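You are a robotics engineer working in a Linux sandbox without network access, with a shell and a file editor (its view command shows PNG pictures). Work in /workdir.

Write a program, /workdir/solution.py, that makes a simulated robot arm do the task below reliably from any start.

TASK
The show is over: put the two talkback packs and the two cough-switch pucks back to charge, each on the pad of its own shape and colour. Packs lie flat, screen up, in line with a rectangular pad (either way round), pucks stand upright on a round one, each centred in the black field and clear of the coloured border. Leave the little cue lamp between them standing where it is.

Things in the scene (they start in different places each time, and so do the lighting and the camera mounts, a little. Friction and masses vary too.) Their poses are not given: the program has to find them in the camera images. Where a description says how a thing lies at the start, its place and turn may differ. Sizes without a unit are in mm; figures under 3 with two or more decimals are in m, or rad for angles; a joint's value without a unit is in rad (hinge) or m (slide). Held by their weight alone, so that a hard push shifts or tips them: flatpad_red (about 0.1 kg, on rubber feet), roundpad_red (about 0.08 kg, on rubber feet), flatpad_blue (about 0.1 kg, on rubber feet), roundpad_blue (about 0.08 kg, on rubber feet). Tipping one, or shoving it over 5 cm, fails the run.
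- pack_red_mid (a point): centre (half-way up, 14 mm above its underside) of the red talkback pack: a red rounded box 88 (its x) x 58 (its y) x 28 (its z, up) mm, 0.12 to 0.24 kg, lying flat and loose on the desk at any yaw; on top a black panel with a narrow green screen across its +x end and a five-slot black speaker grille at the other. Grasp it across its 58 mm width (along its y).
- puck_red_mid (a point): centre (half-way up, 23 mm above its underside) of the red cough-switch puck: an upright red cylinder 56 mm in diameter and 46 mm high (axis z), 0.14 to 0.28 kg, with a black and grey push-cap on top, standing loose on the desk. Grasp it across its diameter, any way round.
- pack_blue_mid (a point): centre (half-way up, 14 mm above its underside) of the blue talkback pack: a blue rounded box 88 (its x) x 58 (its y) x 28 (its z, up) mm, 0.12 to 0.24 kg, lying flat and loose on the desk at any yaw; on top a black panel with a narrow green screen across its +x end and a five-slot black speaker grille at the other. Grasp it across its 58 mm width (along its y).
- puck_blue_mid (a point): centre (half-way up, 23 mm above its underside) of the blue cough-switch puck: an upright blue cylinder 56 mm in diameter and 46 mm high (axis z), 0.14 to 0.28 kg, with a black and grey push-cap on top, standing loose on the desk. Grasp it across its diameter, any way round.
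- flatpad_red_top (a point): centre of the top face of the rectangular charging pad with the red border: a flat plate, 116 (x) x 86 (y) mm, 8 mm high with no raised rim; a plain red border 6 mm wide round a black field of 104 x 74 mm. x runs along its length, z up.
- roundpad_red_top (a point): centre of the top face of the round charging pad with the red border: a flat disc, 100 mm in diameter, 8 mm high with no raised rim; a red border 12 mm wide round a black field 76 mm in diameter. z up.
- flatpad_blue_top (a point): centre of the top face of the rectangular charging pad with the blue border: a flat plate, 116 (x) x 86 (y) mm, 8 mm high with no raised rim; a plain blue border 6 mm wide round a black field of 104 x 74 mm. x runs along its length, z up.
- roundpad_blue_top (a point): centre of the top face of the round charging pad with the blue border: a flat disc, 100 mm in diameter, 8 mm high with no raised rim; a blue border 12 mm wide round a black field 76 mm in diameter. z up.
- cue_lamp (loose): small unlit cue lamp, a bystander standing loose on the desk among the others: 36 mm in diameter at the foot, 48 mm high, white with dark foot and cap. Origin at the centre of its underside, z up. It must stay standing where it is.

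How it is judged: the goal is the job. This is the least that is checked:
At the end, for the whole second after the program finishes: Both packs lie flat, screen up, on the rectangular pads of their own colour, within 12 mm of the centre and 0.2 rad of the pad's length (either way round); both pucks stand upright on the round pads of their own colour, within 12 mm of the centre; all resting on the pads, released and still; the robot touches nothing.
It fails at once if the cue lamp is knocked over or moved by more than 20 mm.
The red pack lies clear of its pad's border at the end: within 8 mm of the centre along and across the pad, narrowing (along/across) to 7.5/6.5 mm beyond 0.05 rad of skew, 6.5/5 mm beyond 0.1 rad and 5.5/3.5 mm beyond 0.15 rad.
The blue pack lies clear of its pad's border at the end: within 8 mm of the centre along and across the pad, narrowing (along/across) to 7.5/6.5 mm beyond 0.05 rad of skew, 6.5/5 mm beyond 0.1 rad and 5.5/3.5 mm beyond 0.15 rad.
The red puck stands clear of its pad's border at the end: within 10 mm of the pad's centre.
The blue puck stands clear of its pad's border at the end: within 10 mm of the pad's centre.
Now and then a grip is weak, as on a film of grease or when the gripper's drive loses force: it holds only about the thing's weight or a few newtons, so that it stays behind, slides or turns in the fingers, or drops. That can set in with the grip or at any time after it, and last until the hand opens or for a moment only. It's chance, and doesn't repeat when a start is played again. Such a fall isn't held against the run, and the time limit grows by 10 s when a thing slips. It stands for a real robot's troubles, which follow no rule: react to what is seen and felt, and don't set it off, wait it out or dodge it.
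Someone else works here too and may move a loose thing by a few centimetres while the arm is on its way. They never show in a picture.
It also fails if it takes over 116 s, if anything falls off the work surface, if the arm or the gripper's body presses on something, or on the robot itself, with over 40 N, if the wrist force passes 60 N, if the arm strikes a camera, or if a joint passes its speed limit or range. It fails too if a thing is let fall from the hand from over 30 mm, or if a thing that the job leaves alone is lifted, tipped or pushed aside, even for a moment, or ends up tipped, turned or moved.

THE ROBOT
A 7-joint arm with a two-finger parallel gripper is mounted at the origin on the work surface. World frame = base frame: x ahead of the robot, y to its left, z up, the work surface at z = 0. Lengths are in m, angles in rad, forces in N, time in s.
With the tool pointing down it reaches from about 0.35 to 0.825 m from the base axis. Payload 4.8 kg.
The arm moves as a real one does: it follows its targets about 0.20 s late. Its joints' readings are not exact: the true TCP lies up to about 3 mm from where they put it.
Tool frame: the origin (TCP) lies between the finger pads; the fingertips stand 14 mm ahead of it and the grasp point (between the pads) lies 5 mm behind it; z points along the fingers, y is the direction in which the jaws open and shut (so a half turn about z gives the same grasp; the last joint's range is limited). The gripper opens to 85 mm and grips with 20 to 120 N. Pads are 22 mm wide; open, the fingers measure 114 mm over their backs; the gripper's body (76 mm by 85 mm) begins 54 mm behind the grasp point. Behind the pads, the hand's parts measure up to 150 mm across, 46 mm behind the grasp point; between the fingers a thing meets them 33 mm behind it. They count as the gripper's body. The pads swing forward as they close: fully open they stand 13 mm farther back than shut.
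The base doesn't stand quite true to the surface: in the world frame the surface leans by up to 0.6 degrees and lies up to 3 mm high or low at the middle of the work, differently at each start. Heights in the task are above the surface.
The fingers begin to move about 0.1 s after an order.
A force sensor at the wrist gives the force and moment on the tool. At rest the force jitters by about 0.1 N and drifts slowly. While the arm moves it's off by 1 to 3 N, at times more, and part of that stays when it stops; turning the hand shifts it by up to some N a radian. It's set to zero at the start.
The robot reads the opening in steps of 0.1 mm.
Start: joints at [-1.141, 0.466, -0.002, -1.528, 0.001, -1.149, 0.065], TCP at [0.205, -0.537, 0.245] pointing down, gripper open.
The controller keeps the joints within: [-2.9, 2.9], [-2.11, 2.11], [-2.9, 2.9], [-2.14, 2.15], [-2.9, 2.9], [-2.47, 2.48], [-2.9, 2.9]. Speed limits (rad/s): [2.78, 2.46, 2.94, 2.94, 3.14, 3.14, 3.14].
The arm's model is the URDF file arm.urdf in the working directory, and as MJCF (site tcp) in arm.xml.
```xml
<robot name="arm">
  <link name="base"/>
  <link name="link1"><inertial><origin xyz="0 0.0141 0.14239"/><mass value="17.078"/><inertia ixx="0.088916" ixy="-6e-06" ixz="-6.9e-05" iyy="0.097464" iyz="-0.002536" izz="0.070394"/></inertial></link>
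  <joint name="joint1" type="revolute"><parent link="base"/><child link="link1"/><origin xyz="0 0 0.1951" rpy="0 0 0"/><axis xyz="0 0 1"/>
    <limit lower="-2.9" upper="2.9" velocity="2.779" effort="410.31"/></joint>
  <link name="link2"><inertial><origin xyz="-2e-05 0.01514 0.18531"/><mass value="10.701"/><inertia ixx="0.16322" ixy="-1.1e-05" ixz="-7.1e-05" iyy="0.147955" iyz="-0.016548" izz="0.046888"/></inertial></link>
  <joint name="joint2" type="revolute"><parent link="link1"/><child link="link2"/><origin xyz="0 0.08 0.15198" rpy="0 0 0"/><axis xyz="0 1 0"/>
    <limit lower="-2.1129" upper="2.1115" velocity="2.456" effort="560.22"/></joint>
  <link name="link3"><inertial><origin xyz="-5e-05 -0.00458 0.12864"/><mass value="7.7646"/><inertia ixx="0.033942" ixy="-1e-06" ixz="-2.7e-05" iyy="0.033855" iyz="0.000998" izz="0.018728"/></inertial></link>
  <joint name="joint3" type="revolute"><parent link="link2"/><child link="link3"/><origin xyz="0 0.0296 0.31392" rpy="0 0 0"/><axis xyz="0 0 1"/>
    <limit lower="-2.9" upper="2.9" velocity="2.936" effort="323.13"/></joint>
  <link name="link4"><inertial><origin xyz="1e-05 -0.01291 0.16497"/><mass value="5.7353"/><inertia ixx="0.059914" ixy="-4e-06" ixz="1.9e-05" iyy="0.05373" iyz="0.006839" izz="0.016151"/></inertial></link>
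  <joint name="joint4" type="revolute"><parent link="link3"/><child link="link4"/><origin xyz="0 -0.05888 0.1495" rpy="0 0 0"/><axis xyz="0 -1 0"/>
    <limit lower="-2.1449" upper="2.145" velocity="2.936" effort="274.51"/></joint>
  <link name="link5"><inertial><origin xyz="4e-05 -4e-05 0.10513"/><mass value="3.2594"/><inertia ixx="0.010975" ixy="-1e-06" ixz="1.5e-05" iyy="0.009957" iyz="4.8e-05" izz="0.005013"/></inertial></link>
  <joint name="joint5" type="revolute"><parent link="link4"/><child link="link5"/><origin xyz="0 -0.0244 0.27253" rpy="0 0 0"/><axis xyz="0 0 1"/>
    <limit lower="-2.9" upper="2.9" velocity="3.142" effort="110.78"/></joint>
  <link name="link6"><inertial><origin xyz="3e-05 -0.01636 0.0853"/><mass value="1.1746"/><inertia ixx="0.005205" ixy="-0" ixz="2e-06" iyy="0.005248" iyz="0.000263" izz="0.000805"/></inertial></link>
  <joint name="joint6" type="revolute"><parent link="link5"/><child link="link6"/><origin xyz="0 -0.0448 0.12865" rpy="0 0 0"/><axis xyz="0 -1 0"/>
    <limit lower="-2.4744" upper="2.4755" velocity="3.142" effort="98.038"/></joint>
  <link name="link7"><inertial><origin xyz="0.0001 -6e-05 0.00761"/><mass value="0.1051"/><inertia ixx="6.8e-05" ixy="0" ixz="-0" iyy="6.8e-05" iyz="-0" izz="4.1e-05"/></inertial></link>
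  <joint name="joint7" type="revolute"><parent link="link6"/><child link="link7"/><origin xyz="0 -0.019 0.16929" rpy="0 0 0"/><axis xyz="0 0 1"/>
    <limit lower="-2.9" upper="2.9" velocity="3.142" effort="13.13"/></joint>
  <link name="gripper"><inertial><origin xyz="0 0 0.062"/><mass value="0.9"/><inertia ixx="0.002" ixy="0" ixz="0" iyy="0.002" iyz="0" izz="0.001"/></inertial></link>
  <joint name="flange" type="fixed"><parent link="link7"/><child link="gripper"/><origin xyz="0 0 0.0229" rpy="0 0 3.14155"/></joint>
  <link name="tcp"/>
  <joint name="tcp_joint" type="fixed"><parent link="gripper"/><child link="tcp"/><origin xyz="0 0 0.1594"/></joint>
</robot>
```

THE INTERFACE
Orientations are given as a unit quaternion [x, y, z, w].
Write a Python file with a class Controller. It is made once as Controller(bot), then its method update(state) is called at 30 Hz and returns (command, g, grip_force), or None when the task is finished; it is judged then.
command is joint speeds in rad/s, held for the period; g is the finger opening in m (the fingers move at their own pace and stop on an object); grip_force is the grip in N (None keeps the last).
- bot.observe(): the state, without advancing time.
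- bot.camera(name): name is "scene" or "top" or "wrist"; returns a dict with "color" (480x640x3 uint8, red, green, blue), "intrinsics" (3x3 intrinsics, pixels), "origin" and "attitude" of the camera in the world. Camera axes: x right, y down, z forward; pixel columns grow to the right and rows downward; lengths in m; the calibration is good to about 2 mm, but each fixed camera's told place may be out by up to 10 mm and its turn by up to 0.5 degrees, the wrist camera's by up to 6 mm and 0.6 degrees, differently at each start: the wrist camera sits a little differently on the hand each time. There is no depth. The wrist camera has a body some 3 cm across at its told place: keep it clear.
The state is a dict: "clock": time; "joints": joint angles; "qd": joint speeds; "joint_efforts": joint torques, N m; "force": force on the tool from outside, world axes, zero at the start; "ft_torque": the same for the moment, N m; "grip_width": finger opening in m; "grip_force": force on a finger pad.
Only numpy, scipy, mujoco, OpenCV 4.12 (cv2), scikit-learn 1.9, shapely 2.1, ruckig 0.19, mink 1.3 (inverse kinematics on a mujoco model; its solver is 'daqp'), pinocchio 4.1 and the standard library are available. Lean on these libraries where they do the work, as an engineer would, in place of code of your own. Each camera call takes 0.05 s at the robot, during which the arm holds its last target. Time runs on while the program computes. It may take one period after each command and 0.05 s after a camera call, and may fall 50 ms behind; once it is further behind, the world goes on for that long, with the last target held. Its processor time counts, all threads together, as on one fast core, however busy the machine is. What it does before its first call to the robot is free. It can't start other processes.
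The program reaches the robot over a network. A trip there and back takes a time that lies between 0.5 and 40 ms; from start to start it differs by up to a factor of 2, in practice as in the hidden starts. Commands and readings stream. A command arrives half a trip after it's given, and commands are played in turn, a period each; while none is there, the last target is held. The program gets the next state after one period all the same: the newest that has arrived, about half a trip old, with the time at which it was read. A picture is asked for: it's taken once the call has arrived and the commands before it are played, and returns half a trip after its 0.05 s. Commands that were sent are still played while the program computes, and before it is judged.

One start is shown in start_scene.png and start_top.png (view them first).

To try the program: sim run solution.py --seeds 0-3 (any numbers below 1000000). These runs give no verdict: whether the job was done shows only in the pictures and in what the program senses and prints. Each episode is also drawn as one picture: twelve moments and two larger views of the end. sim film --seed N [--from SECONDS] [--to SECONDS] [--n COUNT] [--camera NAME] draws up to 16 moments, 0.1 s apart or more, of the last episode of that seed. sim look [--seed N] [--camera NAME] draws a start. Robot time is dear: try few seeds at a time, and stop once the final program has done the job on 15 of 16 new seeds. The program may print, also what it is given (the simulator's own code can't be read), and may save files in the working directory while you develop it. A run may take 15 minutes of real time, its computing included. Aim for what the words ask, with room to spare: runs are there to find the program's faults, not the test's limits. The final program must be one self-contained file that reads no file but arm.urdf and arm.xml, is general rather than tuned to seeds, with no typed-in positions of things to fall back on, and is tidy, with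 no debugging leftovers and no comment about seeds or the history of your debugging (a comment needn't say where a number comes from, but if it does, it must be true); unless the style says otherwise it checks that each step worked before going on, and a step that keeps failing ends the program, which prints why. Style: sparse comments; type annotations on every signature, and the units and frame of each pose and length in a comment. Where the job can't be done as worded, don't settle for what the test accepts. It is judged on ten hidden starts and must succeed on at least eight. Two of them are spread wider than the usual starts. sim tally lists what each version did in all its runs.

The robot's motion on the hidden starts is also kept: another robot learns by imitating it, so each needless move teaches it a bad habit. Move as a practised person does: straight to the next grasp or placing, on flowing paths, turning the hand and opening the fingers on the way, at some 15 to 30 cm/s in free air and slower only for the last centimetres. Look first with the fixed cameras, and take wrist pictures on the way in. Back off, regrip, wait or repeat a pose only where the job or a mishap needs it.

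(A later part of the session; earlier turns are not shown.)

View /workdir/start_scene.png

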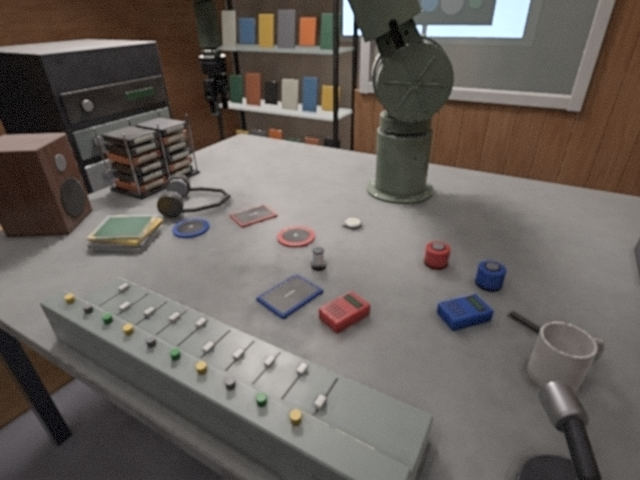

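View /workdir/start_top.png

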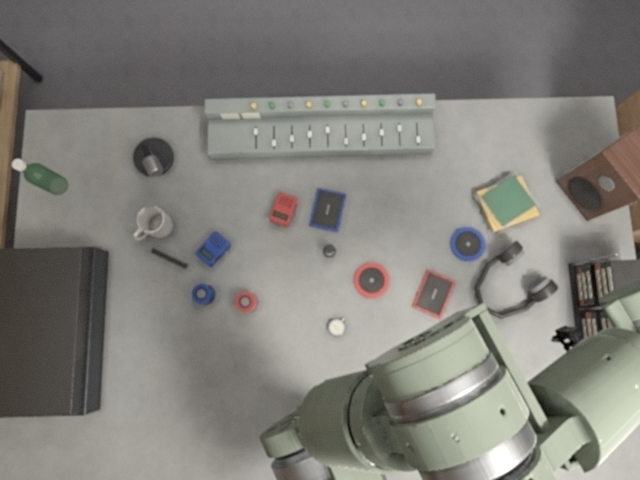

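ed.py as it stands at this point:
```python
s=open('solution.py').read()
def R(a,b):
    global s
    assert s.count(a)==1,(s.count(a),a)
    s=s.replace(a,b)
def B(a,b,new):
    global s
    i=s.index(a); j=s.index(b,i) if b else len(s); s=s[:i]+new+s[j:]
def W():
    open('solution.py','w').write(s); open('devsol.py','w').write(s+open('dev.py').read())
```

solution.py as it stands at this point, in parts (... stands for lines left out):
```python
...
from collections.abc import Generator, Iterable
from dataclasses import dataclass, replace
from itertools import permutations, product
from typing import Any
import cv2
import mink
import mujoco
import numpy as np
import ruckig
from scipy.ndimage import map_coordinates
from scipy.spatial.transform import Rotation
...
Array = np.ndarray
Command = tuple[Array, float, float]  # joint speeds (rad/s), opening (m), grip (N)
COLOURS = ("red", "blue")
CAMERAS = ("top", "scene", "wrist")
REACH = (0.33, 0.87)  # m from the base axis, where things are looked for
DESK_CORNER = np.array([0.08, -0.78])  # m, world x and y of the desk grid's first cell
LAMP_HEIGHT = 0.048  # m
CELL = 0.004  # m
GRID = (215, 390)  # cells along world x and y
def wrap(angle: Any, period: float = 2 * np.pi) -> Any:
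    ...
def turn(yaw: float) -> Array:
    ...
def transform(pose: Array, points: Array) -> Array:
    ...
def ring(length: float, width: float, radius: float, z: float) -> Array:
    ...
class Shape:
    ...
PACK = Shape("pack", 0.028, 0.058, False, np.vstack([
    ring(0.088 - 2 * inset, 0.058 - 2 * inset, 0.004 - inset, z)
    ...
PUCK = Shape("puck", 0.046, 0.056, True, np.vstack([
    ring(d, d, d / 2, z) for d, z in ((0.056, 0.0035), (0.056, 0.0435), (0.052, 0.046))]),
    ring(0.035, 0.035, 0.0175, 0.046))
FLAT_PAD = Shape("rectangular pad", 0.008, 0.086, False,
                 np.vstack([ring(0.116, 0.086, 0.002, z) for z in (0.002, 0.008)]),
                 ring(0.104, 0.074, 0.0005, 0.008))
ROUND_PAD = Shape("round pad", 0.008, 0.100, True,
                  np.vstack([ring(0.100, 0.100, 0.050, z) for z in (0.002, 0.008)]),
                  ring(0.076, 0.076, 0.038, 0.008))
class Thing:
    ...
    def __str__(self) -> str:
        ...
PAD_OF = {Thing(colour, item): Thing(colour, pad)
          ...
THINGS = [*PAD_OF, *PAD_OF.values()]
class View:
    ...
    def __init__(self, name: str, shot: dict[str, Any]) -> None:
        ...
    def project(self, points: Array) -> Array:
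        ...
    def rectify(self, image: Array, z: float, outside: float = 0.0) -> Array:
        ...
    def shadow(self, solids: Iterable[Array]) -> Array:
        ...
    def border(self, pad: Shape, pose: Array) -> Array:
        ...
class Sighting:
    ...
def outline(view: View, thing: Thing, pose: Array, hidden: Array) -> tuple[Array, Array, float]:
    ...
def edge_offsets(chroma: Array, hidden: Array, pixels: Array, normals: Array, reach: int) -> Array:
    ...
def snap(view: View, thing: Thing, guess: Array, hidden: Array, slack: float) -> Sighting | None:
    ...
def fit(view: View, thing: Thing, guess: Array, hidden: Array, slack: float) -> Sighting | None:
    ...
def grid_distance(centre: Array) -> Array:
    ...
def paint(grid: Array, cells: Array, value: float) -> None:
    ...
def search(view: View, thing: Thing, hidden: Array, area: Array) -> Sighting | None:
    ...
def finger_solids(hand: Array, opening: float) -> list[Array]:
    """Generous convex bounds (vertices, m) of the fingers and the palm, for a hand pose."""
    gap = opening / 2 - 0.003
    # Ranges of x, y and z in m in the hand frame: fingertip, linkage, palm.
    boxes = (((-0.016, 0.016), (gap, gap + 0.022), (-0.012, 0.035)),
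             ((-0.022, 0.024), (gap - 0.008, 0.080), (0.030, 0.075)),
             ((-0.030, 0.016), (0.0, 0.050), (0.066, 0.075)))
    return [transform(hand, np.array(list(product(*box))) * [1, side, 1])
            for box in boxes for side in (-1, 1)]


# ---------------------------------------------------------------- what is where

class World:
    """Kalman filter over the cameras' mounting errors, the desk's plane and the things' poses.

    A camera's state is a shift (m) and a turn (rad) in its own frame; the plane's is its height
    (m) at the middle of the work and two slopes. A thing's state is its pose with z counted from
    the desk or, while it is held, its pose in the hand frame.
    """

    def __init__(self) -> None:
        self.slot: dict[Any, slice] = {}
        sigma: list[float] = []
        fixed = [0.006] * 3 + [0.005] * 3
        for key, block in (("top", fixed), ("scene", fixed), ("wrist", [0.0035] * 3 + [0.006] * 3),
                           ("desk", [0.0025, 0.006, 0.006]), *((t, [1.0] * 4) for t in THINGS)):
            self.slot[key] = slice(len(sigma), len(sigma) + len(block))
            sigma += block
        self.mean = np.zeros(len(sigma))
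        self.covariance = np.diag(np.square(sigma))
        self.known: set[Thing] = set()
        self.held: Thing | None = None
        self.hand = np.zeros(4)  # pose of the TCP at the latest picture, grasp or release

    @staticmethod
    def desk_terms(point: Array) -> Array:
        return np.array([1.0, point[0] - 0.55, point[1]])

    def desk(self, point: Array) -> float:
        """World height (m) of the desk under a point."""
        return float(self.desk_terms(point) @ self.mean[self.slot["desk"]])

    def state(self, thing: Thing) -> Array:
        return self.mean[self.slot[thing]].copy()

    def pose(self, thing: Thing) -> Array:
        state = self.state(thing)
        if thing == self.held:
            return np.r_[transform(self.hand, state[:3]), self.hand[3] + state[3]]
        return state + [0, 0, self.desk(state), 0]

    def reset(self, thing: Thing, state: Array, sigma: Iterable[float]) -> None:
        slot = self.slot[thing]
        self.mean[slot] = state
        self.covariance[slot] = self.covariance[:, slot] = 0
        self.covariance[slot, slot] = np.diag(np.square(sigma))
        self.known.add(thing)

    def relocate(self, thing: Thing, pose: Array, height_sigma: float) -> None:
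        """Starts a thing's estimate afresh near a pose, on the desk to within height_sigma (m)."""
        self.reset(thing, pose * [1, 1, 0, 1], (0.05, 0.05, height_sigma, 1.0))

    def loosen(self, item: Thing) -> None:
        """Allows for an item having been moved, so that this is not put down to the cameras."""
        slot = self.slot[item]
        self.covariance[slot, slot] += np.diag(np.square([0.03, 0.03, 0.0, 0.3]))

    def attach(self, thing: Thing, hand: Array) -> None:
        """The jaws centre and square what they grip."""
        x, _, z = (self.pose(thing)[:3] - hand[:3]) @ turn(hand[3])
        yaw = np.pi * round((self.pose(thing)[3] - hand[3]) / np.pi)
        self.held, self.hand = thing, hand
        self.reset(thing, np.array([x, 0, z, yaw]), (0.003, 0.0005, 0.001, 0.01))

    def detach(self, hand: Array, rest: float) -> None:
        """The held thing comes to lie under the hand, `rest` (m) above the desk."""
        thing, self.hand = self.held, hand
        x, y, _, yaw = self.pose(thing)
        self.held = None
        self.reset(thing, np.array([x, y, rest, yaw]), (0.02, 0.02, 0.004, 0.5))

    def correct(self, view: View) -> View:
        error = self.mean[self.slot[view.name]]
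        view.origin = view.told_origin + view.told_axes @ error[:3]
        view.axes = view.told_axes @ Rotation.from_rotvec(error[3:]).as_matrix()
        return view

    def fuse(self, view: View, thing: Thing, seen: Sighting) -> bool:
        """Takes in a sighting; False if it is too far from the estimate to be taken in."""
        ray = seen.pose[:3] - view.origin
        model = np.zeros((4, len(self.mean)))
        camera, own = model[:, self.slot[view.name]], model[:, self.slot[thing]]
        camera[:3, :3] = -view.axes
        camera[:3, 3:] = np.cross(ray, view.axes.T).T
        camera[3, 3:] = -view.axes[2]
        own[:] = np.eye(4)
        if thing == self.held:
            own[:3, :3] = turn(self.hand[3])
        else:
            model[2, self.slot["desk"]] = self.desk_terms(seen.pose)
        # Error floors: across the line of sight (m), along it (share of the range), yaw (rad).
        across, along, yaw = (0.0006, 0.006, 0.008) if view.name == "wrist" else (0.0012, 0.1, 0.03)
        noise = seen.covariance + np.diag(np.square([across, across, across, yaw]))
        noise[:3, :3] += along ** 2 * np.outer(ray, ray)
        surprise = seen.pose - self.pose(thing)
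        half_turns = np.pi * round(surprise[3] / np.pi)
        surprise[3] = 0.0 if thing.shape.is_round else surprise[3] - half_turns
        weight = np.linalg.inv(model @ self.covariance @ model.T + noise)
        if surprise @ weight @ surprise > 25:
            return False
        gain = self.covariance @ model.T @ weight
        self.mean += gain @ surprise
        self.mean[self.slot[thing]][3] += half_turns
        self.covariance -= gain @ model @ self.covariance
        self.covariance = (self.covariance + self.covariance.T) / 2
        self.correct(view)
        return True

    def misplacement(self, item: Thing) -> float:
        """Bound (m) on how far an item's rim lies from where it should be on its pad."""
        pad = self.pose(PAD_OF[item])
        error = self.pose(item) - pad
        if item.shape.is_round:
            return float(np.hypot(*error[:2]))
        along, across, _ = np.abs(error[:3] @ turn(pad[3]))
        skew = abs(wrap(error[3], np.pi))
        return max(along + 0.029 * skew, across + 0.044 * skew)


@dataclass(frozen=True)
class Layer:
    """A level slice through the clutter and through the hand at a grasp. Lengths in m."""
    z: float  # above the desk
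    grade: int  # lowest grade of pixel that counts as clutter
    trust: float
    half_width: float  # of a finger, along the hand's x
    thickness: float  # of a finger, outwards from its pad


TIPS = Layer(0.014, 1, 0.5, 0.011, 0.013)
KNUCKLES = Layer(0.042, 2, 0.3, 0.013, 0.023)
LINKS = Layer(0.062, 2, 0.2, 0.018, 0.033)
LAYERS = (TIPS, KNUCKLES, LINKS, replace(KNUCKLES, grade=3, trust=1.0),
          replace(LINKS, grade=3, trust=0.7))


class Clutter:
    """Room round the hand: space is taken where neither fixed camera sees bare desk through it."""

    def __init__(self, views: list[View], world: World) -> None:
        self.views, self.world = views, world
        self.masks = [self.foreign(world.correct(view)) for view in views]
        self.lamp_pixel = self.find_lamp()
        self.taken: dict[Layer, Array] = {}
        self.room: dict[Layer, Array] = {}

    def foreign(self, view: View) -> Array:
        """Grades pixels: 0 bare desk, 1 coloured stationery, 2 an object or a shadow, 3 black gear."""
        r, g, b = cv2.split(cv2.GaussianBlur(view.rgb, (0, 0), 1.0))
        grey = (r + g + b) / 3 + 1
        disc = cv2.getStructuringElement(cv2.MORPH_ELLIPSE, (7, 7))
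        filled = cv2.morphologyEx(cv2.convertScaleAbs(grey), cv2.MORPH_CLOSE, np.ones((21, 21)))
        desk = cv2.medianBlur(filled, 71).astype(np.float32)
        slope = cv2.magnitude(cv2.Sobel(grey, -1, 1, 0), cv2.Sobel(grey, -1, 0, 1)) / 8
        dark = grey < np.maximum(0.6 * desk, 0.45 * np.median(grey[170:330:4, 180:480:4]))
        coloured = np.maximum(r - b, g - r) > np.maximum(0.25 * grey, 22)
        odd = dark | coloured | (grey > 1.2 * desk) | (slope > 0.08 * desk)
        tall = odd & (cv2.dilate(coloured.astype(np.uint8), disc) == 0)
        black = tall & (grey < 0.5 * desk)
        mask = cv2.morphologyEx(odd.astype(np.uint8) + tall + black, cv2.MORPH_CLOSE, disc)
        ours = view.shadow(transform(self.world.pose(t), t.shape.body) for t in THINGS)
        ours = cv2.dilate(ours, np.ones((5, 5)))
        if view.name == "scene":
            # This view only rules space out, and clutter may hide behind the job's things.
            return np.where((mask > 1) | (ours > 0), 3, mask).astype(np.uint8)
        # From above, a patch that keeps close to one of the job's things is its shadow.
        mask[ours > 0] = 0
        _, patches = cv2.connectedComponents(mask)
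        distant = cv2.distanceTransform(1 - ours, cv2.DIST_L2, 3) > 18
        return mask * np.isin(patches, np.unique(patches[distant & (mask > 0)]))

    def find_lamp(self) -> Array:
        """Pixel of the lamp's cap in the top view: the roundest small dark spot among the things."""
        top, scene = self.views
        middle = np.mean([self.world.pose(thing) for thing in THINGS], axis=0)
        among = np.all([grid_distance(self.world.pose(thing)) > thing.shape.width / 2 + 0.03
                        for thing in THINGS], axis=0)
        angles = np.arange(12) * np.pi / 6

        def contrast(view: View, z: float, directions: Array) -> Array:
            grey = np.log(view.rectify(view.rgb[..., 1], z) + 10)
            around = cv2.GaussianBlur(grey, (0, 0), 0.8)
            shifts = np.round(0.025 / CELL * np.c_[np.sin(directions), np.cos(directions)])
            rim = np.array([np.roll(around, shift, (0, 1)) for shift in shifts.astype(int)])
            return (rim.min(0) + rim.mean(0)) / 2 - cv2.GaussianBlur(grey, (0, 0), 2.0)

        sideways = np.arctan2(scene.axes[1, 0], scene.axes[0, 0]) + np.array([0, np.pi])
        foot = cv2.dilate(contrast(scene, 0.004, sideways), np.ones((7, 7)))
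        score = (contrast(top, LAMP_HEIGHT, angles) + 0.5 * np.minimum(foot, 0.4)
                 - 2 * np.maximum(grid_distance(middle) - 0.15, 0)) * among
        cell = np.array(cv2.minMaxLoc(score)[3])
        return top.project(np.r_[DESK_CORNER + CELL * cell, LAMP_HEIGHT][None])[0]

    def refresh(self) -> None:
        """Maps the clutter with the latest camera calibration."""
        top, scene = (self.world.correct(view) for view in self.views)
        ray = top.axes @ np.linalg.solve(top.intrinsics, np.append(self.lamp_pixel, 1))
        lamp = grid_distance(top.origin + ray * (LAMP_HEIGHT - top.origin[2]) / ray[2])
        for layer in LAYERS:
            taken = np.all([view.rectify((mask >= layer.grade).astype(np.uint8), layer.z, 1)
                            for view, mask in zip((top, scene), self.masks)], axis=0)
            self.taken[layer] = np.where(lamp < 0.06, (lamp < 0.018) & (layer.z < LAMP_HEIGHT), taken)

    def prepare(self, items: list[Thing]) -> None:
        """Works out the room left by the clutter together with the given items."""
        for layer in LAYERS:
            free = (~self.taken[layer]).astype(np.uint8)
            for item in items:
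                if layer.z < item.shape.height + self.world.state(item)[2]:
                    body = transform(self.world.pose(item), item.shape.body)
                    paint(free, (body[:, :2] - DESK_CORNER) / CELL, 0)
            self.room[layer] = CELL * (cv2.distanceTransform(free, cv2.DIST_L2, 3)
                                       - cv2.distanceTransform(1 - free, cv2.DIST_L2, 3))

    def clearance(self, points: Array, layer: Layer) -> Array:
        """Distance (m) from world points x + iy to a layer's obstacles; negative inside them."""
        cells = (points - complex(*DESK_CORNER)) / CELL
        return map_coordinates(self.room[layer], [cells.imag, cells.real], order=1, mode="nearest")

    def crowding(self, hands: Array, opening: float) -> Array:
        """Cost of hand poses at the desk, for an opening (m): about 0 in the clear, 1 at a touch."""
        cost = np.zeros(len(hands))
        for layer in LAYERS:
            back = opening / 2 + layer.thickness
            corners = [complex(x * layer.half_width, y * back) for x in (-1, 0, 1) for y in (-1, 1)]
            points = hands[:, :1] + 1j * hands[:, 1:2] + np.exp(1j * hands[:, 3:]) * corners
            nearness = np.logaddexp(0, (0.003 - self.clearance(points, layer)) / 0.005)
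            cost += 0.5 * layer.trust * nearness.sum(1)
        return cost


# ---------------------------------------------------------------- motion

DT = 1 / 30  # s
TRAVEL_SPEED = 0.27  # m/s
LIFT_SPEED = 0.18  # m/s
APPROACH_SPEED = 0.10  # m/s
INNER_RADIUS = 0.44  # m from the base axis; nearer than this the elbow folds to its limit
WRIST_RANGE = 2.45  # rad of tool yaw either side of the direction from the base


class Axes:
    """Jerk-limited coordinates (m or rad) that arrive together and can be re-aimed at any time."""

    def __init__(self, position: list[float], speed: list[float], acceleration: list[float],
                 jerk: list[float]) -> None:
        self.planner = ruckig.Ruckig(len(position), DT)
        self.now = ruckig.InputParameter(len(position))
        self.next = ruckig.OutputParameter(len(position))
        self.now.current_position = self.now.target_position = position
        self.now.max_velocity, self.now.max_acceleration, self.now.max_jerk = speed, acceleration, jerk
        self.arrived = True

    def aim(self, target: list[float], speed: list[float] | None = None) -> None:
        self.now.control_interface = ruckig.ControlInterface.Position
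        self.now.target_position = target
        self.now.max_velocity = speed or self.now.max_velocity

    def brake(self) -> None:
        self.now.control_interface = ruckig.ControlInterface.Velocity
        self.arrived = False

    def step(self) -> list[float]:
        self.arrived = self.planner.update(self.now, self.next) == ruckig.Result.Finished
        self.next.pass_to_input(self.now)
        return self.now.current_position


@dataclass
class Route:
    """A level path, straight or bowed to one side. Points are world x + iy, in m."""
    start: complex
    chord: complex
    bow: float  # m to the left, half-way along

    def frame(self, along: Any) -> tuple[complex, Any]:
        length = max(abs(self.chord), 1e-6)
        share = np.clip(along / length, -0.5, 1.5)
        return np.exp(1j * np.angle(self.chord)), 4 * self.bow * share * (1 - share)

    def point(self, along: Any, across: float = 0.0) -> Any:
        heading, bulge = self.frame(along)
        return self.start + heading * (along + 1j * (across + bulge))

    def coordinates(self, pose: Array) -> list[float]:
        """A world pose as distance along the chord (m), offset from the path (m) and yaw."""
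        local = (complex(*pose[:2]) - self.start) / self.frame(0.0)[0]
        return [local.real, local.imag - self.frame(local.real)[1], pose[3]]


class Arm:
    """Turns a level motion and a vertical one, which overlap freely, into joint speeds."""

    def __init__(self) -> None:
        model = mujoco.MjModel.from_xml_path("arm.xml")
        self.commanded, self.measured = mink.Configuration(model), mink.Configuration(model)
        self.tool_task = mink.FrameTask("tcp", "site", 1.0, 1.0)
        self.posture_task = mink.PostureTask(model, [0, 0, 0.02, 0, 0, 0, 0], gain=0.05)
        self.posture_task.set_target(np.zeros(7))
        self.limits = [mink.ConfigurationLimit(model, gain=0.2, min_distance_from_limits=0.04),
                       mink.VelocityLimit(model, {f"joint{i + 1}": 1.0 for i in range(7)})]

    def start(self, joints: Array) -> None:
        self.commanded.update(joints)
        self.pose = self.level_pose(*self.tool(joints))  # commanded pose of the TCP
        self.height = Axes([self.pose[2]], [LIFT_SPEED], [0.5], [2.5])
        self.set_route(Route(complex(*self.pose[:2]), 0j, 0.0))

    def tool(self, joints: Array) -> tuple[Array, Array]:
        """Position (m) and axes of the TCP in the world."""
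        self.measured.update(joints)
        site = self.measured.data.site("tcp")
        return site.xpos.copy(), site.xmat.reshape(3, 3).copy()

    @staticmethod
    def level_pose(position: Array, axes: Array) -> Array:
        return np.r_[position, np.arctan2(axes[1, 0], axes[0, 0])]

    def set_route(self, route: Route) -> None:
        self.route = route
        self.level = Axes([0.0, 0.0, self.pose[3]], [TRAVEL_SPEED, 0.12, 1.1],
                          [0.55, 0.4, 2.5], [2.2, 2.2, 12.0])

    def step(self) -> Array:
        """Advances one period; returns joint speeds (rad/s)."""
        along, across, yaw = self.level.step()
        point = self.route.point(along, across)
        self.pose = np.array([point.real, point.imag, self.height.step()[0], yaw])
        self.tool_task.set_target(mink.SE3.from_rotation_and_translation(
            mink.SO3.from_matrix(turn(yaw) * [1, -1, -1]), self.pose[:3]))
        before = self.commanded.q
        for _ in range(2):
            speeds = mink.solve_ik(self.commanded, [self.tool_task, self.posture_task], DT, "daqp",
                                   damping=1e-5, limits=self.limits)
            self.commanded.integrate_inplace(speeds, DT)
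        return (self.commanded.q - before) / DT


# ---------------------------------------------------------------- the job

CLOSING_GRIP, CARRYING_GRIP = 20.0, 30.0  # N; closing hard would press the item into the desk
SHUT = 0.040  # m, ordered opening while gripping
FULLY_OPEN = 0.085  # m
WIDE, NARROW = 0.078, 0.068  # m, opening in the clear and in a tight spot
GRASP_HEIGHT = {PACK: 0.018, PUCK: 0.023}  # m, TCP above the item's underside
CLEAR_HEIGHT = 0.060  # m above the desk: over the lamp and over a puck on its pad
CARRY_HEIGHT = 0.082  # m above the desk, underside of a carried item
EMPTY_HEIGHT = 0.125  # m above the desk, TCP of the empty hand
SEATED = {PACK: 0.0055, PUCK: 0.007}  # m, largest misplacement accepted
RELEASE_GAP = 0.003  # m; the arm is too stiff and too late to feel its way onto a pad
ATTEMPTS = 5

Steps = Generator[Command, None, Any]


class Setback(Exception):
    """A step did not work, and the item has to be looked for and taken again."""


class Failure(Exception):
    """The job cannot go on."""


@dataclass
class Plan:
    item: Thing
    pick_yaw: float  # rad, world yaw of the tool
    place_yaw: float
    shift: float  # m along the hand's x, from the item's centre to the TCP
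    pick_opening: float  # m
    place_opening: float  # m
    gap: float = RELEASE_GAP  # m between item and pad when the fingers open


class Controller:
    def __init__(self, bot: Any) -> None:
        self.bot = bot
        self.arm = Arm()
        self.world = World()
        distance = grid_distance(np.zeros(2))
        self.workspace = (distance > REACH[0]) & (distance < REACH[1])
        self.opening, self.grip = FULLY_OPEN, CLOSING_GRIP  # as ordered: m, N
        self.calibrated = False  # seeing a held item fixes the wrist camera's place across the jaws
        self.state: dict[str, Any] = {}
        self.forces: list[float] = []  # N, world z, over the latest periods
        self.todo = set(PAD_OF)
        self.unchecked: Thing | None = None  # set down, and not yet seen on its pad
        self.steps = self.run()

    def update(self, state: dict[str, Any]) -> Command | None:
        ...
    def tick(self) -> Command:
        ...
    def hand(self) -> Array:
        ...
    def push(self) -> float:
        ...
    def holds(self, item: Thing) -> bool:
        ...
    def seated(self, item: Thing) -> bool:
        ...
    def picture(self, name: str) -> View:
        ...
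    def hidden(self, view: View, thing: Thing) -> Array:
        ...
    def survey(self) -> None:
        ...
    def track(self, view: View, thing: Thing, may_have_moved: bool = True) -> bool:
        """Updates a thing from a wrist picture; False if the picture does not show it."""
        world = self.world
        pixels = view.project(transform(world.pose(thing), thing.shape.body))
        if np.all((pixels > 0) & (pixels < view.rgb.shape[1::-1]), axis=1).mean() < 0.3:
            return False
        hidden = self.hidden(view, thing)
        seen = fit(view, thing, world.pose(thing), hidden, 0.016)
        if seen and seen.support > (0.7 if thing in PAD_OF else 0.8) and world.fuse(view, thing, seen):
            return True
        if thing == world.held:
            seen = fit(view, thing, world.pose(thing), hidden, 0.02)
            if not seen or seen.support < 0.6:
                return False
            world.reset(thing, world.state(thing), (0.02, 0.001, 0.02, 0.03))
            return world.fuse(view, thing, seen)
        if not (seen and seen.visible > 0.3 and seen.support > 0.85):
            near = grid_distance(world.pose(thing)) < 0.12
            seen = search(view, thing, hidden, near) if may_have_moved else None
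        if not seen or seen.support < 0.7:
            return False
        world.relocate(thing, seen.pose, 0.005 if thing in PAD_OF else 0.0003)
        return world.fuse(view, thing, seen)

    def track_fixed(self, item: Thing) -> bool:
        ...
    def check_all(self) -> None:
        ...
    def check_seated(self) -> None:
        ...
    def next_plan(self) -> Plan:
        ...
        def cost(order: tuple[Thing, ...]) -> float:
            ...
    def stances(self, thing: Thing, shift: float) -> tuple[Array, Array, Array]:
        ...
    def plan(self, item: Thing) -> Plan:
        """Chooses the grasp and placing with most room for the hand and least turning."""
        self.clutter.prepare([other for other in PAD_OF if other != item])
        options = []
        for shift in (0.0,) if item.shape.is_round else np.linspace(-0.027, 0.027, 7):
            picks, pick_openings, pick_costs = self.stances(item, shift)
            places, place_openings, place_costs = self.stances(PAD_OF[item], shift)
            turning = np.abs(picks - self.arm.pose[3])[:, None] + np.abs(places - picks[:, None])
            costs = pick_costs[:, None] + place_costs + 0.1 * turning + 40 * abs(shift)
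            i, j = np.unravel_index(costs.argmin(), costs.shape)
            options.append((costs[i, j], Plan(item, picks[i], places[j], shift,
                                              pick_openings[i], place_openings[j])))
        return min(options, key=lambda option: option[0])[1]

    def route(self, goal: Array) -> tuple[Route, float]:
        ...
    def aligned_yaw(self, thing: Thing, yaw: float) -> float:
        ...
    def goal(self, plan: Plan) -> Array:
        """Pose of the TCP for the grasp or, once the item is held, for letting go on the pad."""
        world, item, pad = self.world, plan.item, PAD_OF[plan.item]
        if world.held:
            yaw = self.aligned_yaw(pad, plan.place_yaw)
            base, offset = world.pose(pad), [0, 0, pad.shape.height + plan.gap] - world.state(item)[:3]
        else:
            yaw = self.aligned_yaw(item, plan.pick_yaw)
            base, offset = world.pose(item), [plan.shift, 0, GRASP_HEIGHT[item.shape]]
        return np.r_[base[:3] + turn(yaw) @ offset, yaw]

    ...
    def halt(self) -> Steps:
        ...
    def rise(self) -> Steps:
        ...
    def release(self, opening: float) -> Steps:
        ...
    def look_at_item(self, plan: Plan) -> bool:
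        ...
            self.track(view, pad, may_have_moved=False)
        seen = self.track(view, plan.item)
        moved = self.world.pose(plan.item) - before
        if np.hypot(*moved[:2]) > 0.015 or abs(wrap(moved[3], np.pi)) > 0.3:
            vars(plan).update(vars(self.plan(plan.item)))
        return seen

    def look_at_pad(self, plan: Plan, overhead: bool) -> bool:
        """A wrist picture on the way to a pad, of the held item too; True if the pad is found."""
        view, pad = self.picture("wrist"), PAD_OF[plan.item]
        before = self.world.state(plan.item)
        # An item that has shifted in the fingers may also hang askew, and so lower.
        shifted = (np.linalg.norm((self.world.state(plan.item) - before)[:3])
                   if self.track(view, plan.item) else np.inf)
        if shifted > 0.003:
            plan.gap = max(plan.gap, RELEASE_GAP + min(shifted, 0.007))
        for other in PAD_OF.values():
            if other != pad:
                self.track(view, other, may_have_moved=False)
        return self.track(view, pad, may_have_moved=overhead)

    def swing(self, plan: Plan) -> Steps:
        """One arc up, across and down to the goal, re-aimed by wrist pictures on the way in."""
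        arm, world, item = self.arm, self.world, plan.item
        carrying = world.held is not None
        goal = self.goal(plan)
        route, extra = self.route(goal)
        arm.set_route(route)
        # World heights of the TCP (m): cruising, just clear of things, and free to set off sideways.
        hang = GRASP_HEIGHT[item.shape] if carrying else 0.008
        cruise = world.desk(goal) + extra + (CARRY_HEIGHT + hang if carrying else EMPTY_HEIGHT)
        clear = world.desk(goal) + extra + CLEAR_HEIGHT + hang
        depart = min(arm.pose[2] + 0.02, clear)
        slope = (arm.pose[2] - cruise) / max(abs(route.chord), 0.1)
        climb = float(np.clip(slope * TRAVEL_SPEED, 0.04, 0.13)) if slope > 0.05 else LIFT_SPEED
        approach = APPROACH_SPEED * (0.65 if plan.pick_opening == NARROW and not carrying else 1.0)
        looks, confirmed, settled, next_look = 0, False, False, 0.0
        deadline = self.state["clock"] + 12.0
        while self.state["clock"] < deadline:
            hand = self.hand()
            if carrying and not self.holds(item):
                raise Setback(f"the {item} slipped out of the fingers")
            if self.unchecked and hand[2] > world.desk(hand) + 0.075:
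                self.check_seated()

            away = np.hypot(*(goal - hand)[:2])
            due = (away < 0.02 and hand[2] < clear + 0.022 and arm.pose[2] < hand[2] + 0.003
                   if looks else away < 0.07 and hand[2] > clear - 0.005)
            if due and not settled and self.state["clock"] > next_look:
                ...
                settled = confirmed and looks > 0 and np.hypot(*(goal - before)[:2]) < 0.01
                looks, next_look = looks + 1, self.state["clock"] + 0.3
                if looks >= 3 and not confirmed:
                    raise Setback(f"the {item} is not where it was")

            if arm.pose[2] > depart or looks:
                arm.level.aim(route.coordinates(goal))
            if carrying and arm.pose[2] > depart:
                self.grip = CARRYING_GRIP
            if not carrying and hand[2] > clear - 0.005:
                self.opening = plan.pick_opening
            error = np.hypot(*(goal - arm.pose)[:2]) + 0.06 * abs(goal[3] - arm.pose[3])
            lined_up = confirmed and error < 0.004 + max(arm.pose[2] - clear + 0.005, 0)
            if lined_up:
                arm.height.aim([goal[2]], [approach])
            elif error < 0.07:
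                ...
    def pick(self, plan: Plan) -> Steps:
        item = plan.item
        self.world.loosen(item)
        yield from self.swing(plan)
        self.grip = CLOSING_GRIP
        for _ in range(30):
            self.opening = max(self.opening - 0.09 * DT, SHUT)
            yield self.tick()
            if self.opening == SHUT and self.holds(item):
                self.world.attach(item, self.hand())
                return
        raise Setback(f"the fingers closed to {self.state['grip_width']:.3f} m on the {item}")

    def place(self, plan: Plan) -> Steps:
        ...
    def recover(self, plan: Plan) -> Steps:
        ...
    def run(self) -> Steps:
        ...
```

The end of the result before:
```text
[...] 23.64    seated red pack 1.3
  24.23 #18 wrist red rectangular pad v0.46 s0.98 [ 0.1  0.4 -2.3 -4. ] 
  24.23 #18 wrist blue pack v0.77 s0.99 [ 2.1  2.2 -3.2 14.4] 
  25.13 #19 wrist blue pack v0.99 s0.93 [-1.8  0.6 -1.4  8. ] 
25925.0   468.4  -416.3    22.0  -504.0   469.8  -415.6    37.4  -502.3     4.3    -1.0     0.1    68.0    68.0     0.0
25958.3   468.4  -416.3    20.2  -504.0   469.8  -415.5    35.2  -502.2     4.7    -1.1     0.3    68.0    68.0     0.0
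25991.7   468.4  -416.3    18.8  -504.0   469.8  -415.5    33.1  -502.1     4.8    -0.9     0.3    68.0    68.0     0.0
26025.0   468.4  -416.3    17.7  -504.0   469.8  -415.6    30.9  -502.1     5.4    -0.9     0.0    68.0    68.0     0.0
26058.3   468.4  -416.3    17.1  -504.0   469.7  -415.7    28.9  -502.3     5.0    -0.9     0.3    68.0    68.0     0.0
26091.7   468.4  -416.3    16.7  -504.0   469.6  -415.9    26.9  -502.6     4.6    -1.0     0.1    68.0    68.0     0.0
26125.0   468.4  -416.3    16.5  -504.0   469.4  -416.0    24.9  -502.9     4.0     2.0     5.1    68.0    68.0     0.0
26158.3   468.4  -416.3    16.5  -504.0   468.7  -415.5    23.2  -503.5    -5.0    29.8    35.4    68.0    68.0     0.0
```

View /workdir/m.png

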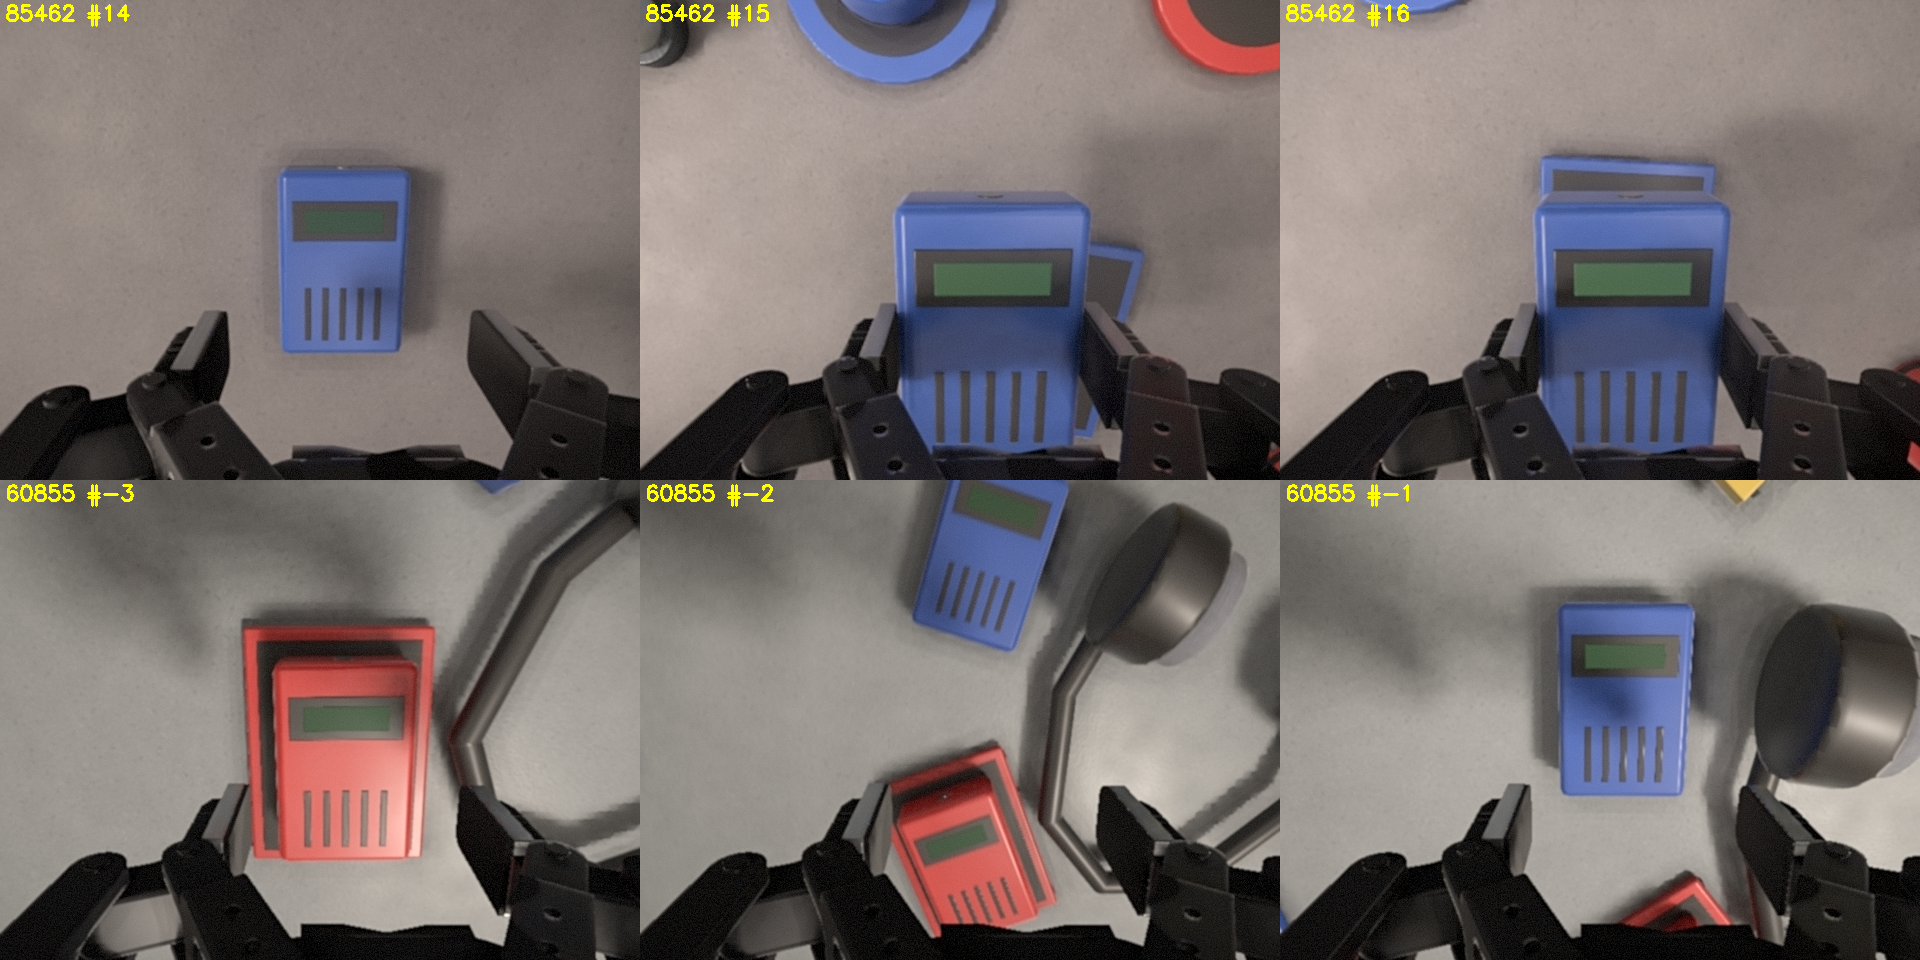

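```bash
cd /workdir; python - <<'E'
from ed import *
R("CLOSING_GRIP, CARRYING_GRIP = 20.0, 30.0  # N; closing hard would press the item into the desk","LIGHT_GRIP = 20.0  # N; an item pressed on the desk slides before the wrist is overloaded\nFIRM_GRIP = 28.0  # N, for carrying a pack by one end")
R("FULLY_OPEN, CLOSING_GRIP","FULLY_OPEN, LIGHT_GRIP"); R("self.grip = CLOSING_GRIP","self.grip = LIGHT_GRIP")
R("            if carrying and arm.pose[2] > depart:\n                self.grip = CARRYING_GRIP\n","")
R("RELEASE_GAP = 0.003 ","RELEASE_GAP = 0.0035 ")
R("ATTEMPTS = 5","SLIP_GAP = 0.008  # m, for an item that was seen to shift in the fingers and may hang askew\nBLIND_GAP = 0.012  # m, for an item that may have slid down unseen\nATTEMPTS = 5")
R("    pick_opening: float  # m\n","    height: float  # m, TCP above the item's underside\n    pick_opening: float  # m\n")
R("np.linspace(-0.027, 0.027, 7)","0.011 * np.arange(-3, 4)")
R("40 * abs(shift)","35 * abs(shift)")
R("            options.append((costs[i, j], Plan(item, picks[i], places[j], shift,\n","            height = GRASP_HEIGHT[item.shape] + (0.009 if pick_costs[i] > 2 else 0.0)\n            options.append((costs[i, j], Plan(item, picks[i], places[j], shift, height,\n")
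R("[plan.shift, 0, GRASP_HEIGHT[item.shape]]","[plan.shift, 0, plan.height]")
R("hang = GRASP_HEIGHT[item.shape] if","hang = plan.height if")
B("        if thing == world.held:\n            seen = fit","        if not (seen and seen.visible > 0.3","")
B("        before = self.world.state(plan.item)\n","        for other in PAD_OF.values():","        self.check_hold(view, plan)\n")
R("    def look_at_pad(",'''    def check_hold(self, view: View, plan: Plan) -> None:
        """Compares where the held item is in the wrist picture with where it was at the grasp."""
        world, item = self.world, plan.item
        seen = fit(view, item, world.pose(item), self.hidden(view, item), 0.016)
        if not seen or seen.support < 0.6:
            plan.gap = BLIND_GAP
            return
        position = (seen.pose[:3] - view.origin) @ view.axes
        if plan.held_at is None:
            plan.held_at = position
        slide = view.axes @ (position - plan.held_at) @ turn(world.hand[3])
        if np.linalg.norm(slide) > 0.002:
            world.reset(item, world.state(item) + [slide[0], 0, min(slide[2], 0), 0],
                        (0.003, 0.0005, 0.0005, 0.01))
            plan.held_at, plan.slid = position, True
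        else:
            world.fuse(view, item, seen)
        plan.gap = SLIP_GAP if plan.slid else RELEASE_GAP

    def look_at_pad(''')
R("when the fingers open\n","when the fingers open\n    held_at: Array | None = None  # m, the held item's position in the wrist camera's frame\n    slid: bool = False\n")
R("                self.world.attach(item, self.hand())\n","                self.world.attach(item, self.hand())\n                self.check_hold(self.picture(\"wrist\"), plan)\n")
R('''            if carrying and not self.holds(item):
                raise Setback(f"the {item} slipped out of the fingers")
''','''            if carrying:
                self.mind_grip(plan, lifted=arm.pose[2] > depart)
                goal = self.goal(plan)
''')
R("    def swing(",'''    def mind_grip(self, plan: Plan, lifted: bool) -> None:
        if not self.holds(plan.item):
            raise Setback(f"the {plan.item} slipped out of the fingers")
        if lifted and abs(plan.shift) > 0.015:
            self.grip = FIRM_GRIP
        if lifted and self.state["grip_force"] < 0.7 * LIGHT_GRIP:
            plan.gap, plan.slid = BLIND_GAP, True

    def swing(''')
W()
d=open('dev.py').read().replace("'inhand'","'gap',s.pl.gap,'inhand'"); open('dev.py','w').write(d); W()
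E
sim run devsol.py --seeds 8,1,20,21,22,23,24,25 | grep -v 'released\|drawn'
```

```text
seed 8: ran (38.76 s, 0.19 s of it while the program computed)
  peaks (forces smoothed over 0.04 s; joint_speed as a share of its limit): {'wrist_N': 18.83, 'joint_speed': 0.36}; upsets: ['pack_red was moved 16 mm at 3.0 s']
  printed:
    8.34 let go blue puck err [2.  1.9 3.1] push -0.6 gap 0.0035 inhand [  0.6   0.1 -22.3   0. ]
    9.24    seated blue puck 1.3
    15.14 let go red puck err [ 0.3 -0.3  2.9] push -0.7 gap 0.0035 inhand [ -1.5   0.  -22.1   0. ]
    16.04    seated red puck 1.1
    21.78 unseen red rectangular pad held # 18
    22.15 unseen red rectangular pad held # 19
    23.21 let go red pack err [ 1.8 -2.   3.3] push -0.3 gap 0.0035 inhand [  34.2    0.1  -16.4 6289.4]
    The red pack is not seen centred on its pad
    24.14    seated red pack 6.2
    30.04 let go blue pack err [-0.4  0.3  3.8] push -0.3 gap 0.0035 inhand [  31.8    0.   -27.3 6277.8]
    30.91    seated blue pack 0.6
    36.06 let go red pack err [-0.8  0.6  2.4] push -0.6 gap 0.0035 inhand [  32.9    0.3  -19.4 6293. ]
    37.29    seated red pack 1.0
    All four are on their pads
    data/r60855.pkl
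seed 1: ran (31.22 s, 0.12 s of it while the program computed)
  peaks (forces smoothed over 0.04 s; joint_speed as a share of its limit): {'wrist_N': 14.57, 'joint_speed': 0.4}
  printed:
    7.68 let go blue puck err [-0.2  0.1  2.8] push -0.4 gap 0.0035 inhand [ -1.2   0.  -23.    0. ]
    8.58    seated blue puck 1.8
    14.21 let go red pack err [ 0.  -0.1  3. ] push -0.4 gap 0.0035 inhand [  22.     0.   -17.2 3148.1]
    15.14    seated red pack 0.8
    20.89 unseen blue rectangular pad held # 18
    22.23 let go blue pack err [-1.4  1.2  3. ] push -0.6 gap 0.0035 inhand [ -1.2   0.1 -18.4   3.7]
    23.10    seated blue pack 1.2
    28.62 let go red puck err [ 1.1 -0.6  2.9] push -0.8 gap 0.0035 inhand [ -0.8  -0.1 -22.7   0. ]
    29.82    seated red puck 0.8
    All four are on their pads
    data/r85462.pkl
seed 20: ran (34.11 s, 0.06 s of it while the program computed)
  peaks (forces smoothed over 0.04 s; joint_speed as a share of its limit): {'wrist_N': 21.34, 'joint_speed': 0.34}; upsets: ['pack_red was moved 26 mm at 3.1 s']
  printed:
    6.90 let go blue pack err [ 0.3 -0.4  2.9] push -0.4 gap 0.0035 inhand [   0.4   -0.1  -17.7 3140.2]
    7.83    seated blue pack 0.9
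    13.87 let go blue puck err [-0.2  1.   3.7] push -1.5 gap 0.0035 inhand [  0.5  -0.1 -22.2  -0. ]
    14.77    seated blue puck 1.9
    Setback: the red puck slipped out of the fingers
    18.07 let go red puck err [ -91.7 -222.5   27.9] push 2.2 gap 0.0035 inhand [ -1.1  -0.  -22.5   0. ]
    20.52 MOVED red pack [  -24.     14.2    -2.8 -3132.6] # 19
    25.18 let go red pack err [2.4 1.2 2.8] push -0.6 gap 0.0035 inhand [  0.2   0.1 -15.7   2.5]
    26.12    seated red pack 1.4
    31.49 let go red puck err [1.3 1.6 3.9] push -0.3 gap 0.0035 inhand [  0.9  -0.1 -20.9  -0. ]
    32.69    seated red puck 1.3
    All four are on their pads
    data/r40981.pkl
seed 21: ran (31.42 s, 0.17 s of it while the program computed)
  peaks (forces smoothed over 0.04 s; joint_speed as a share of its limit): {'wrist_N': 16.23, 'joint_speed': 0.23}
  printed:
    6.63 let go red pack err [ 0.7 -1.2  3.8] push -1.0 gap 0.0035 inhand [   0.2   -0.1  -17.8 3140.2]
    7.50    seated red pack 0.4
    11.81 unseen blue rectangular pad held # 12
    13.42 let go blue pack err [-0.6  0.4  2.8] push -0.6 gap 0.0035 inhand [  -1.1    0.   -18.7 3137.2]
    14.28    seated blue pack 0.9
    21.23 let go red puck err [0.4 0.  2.5] push -0.4 gap 0.0035 inhand [ -0.   -0.2 -23.3   0. ]
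    22.13    seated red puck 0.6
    28.82 let go blue puck err [1.5 1.4 3.8] push -0.7 gap 0.0035 inhand [ -0.4  -0.2 -23.3   0. ]
    30.02    seated blue puck 2.9
    All four are on their pads
    data/r31284.pkl
seed 22: ran (34.75 s, 0.08 s of it while the program computed)
  peaks (forces smoothed over 0.04 s; joint_speed as a share of its limit): {'wrist_N': 21.6, 'joint_speed': 0.39}
  printed:
    5.13 unseen blue round pad held # 6
    6.74 let go blue puck err [ 0.3 -0.2  3.6] push -0.1 gap 0.0035 inhand [  0.4  -0.1 -22.5  -0. ]
    7.64    seated blue puck 0.1
    13.46 unseen red round pad held # 12
    14.79 let go red puck err [-0.8 -0.5  2.7] push -0.5 gap 0.0035 inhand [ -1.2  -0.1 -22.2  -0. ]
    15.69    seated red puck 1.4
    Setback: the blue pack slipped out of the fingers
    19.34 let go blue pack err [-181.6   32.8   10.8] push 0.2 gap 0.012 inhand [  1.6  -0.  -16.8   1.4]
    25.36 let go blue pack err [1.8 0.6 3.9] push -0.3 gap 0.0035 inhand [  0.1   0.  -16.7   0.3]
    26.26    seated blue pack 3.0
    32.15 let go red pack err [ 0.5 -0.1  3.2] push -0.6 gap 0.0035 inhand [   0.5    0.1  -17.  3139.6]
    33.35    seated red pack 0.3
    All four are on their pads
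    data/r67278.pkl
seed 23: ran (28.62 s, 0.06 s of it while the program computed)
  peaks (forces smoothed over 0.04 s; joint_speed as a share of its limit): {'wrist_N': 18.69, 'joint_speed': 0.4}; upsets: ['pack_red was moved 27 mm at 14.1 s']
  printed:
    5.05 unseen red round pad held # 6
    6.39 let go red puck err [-1.8 -0.   2.4] push -1.0 gap 0.0035 inhand [  0.6  -0.1 -22.5  -0. ]
    7.29    seated red puck 2.1
    12.07 let go blue puck err [ 2.1 -2.   3.2] push -0.5 gap 0.0035 inhand [  0.1  -0.1 -22.6   0. ]
    12.97    seated blue puck 5.3
    19.27 let go blue pack err [2.3 0.5 3.5] push -0.4 gap 0.0035 inhand [  -0.4    0.   -16.3 6288.1]
    20.17    seated blue pack 2.8
    21.25 MOVED red pack [20.  15.3 -1.5 -1.5] # 21
    26.02 let go red pack err [-1.  -0.6  3.4] push -1.2 gap 0.0035 inhand [   0.6   -0.   -16.6 3139.2]
    27.22    seated red pack 0.8
    All four are on their pads
    data/r70351.pkl
seed 24: ran (41.88 s, 0.12 s of it while the program computed)
  peaks (forces smoothed over 0.04 s; joint_speed as a share of its limit): {'wrist_N': 21.31, 'joint_speed': 0.33}; upsets: ['pack_red was moved 35 mm at 9.5 s']
  printed:
    6.40 unseen blue round pad held # 6
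    7.92 let go blue puck err [2.3 0.2 2.9] push -0.7 gap 0.0035 inhand [ -1.5   0.  -22.6   0. ]
    8.82    seated blue puck 0.5
    Setback: the red puck slipped out of the fingers
    12.20 let go red puck err [ 35.1 269.6  24.9] push 1.3 gap 0.012 inhand [ -0.1  -0.  -22.6  -0. ]
    13.73 unseen red puck  # 12
    13.73 MOVED red puck [  -3.8   -1.2   -0.2 1107.8] # 13
    19.23 let go red puck err [-0.6 -0.6  2.7] push -0.5 gap 0.0035 inhand [  2.2   0.  -21.8   0. ]
    20.12    seated red puck 1.1
    21.72 MOVED red pack [ -29.1  -13.     6.7 6249.6] # 20
    25.99 let go red pack err [-0.7 -0.8  3.7] push -0.9 gap 0.008 inhand [   0.2    0.2  -17.9 6288.7]
    26.89    seated red pack 1.4
    Setback: the blue pack slipped out of the fingers
    30.91 let go blue pack err [-44.7 708.2  11.4] push 1.2 gap 0.012 inhand [   0.3    0.1  -17.7 6287.7]
    39.23 let go blue pack err [-0.4 -0.2  3.1] push -0.4 gap 0.0035 inhand [  -0.     0.1  -17.  6287.7]
    40.47    seated blue pack 0.5
    All four are on their pads
    data/r14494.pkl
seed 25: ran (33.93 s, 0.1 s of it while the program computed)
  peaks (forces smoothed over 0.04 s; joint_speed as a share of its limit): {'wrist_N': 34.73, 'joint_speed': 0.4}
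  printed:
    7.09 unseen red round pad held # 6
    8.71 let go red puck err [-0.8  0.1  2.8] push 0.1 gap 0.0035 inhand [ -1.7  -0.  -23.6   0. ]
    9.61    seated red puck 0.5
    15.44 let go blue pack err [-0.8 -1.1  3.2] push -0.4 gap 0.0035 inhand [  -0.8    0.1  -17.5 3143.4]
    16.38    seated blue pack 0.4
    22.44 let go blue puck err [-0.1 -0.2  3.2] push -0.8 gap 0.0035 inhand [ -0.4  -0.1 -22.9   0. ]
    23.34    seated blue puck 0.4
    31.24 let go red pack err [-1.2  0.1  3.5] push -0.2 gap 0.0035 inhand [   0.2    0.   -16.2 6283. ]
    32.51    seated red pack 0.7
    All four are on their pads
    data/r61899.pkl
8 run
```

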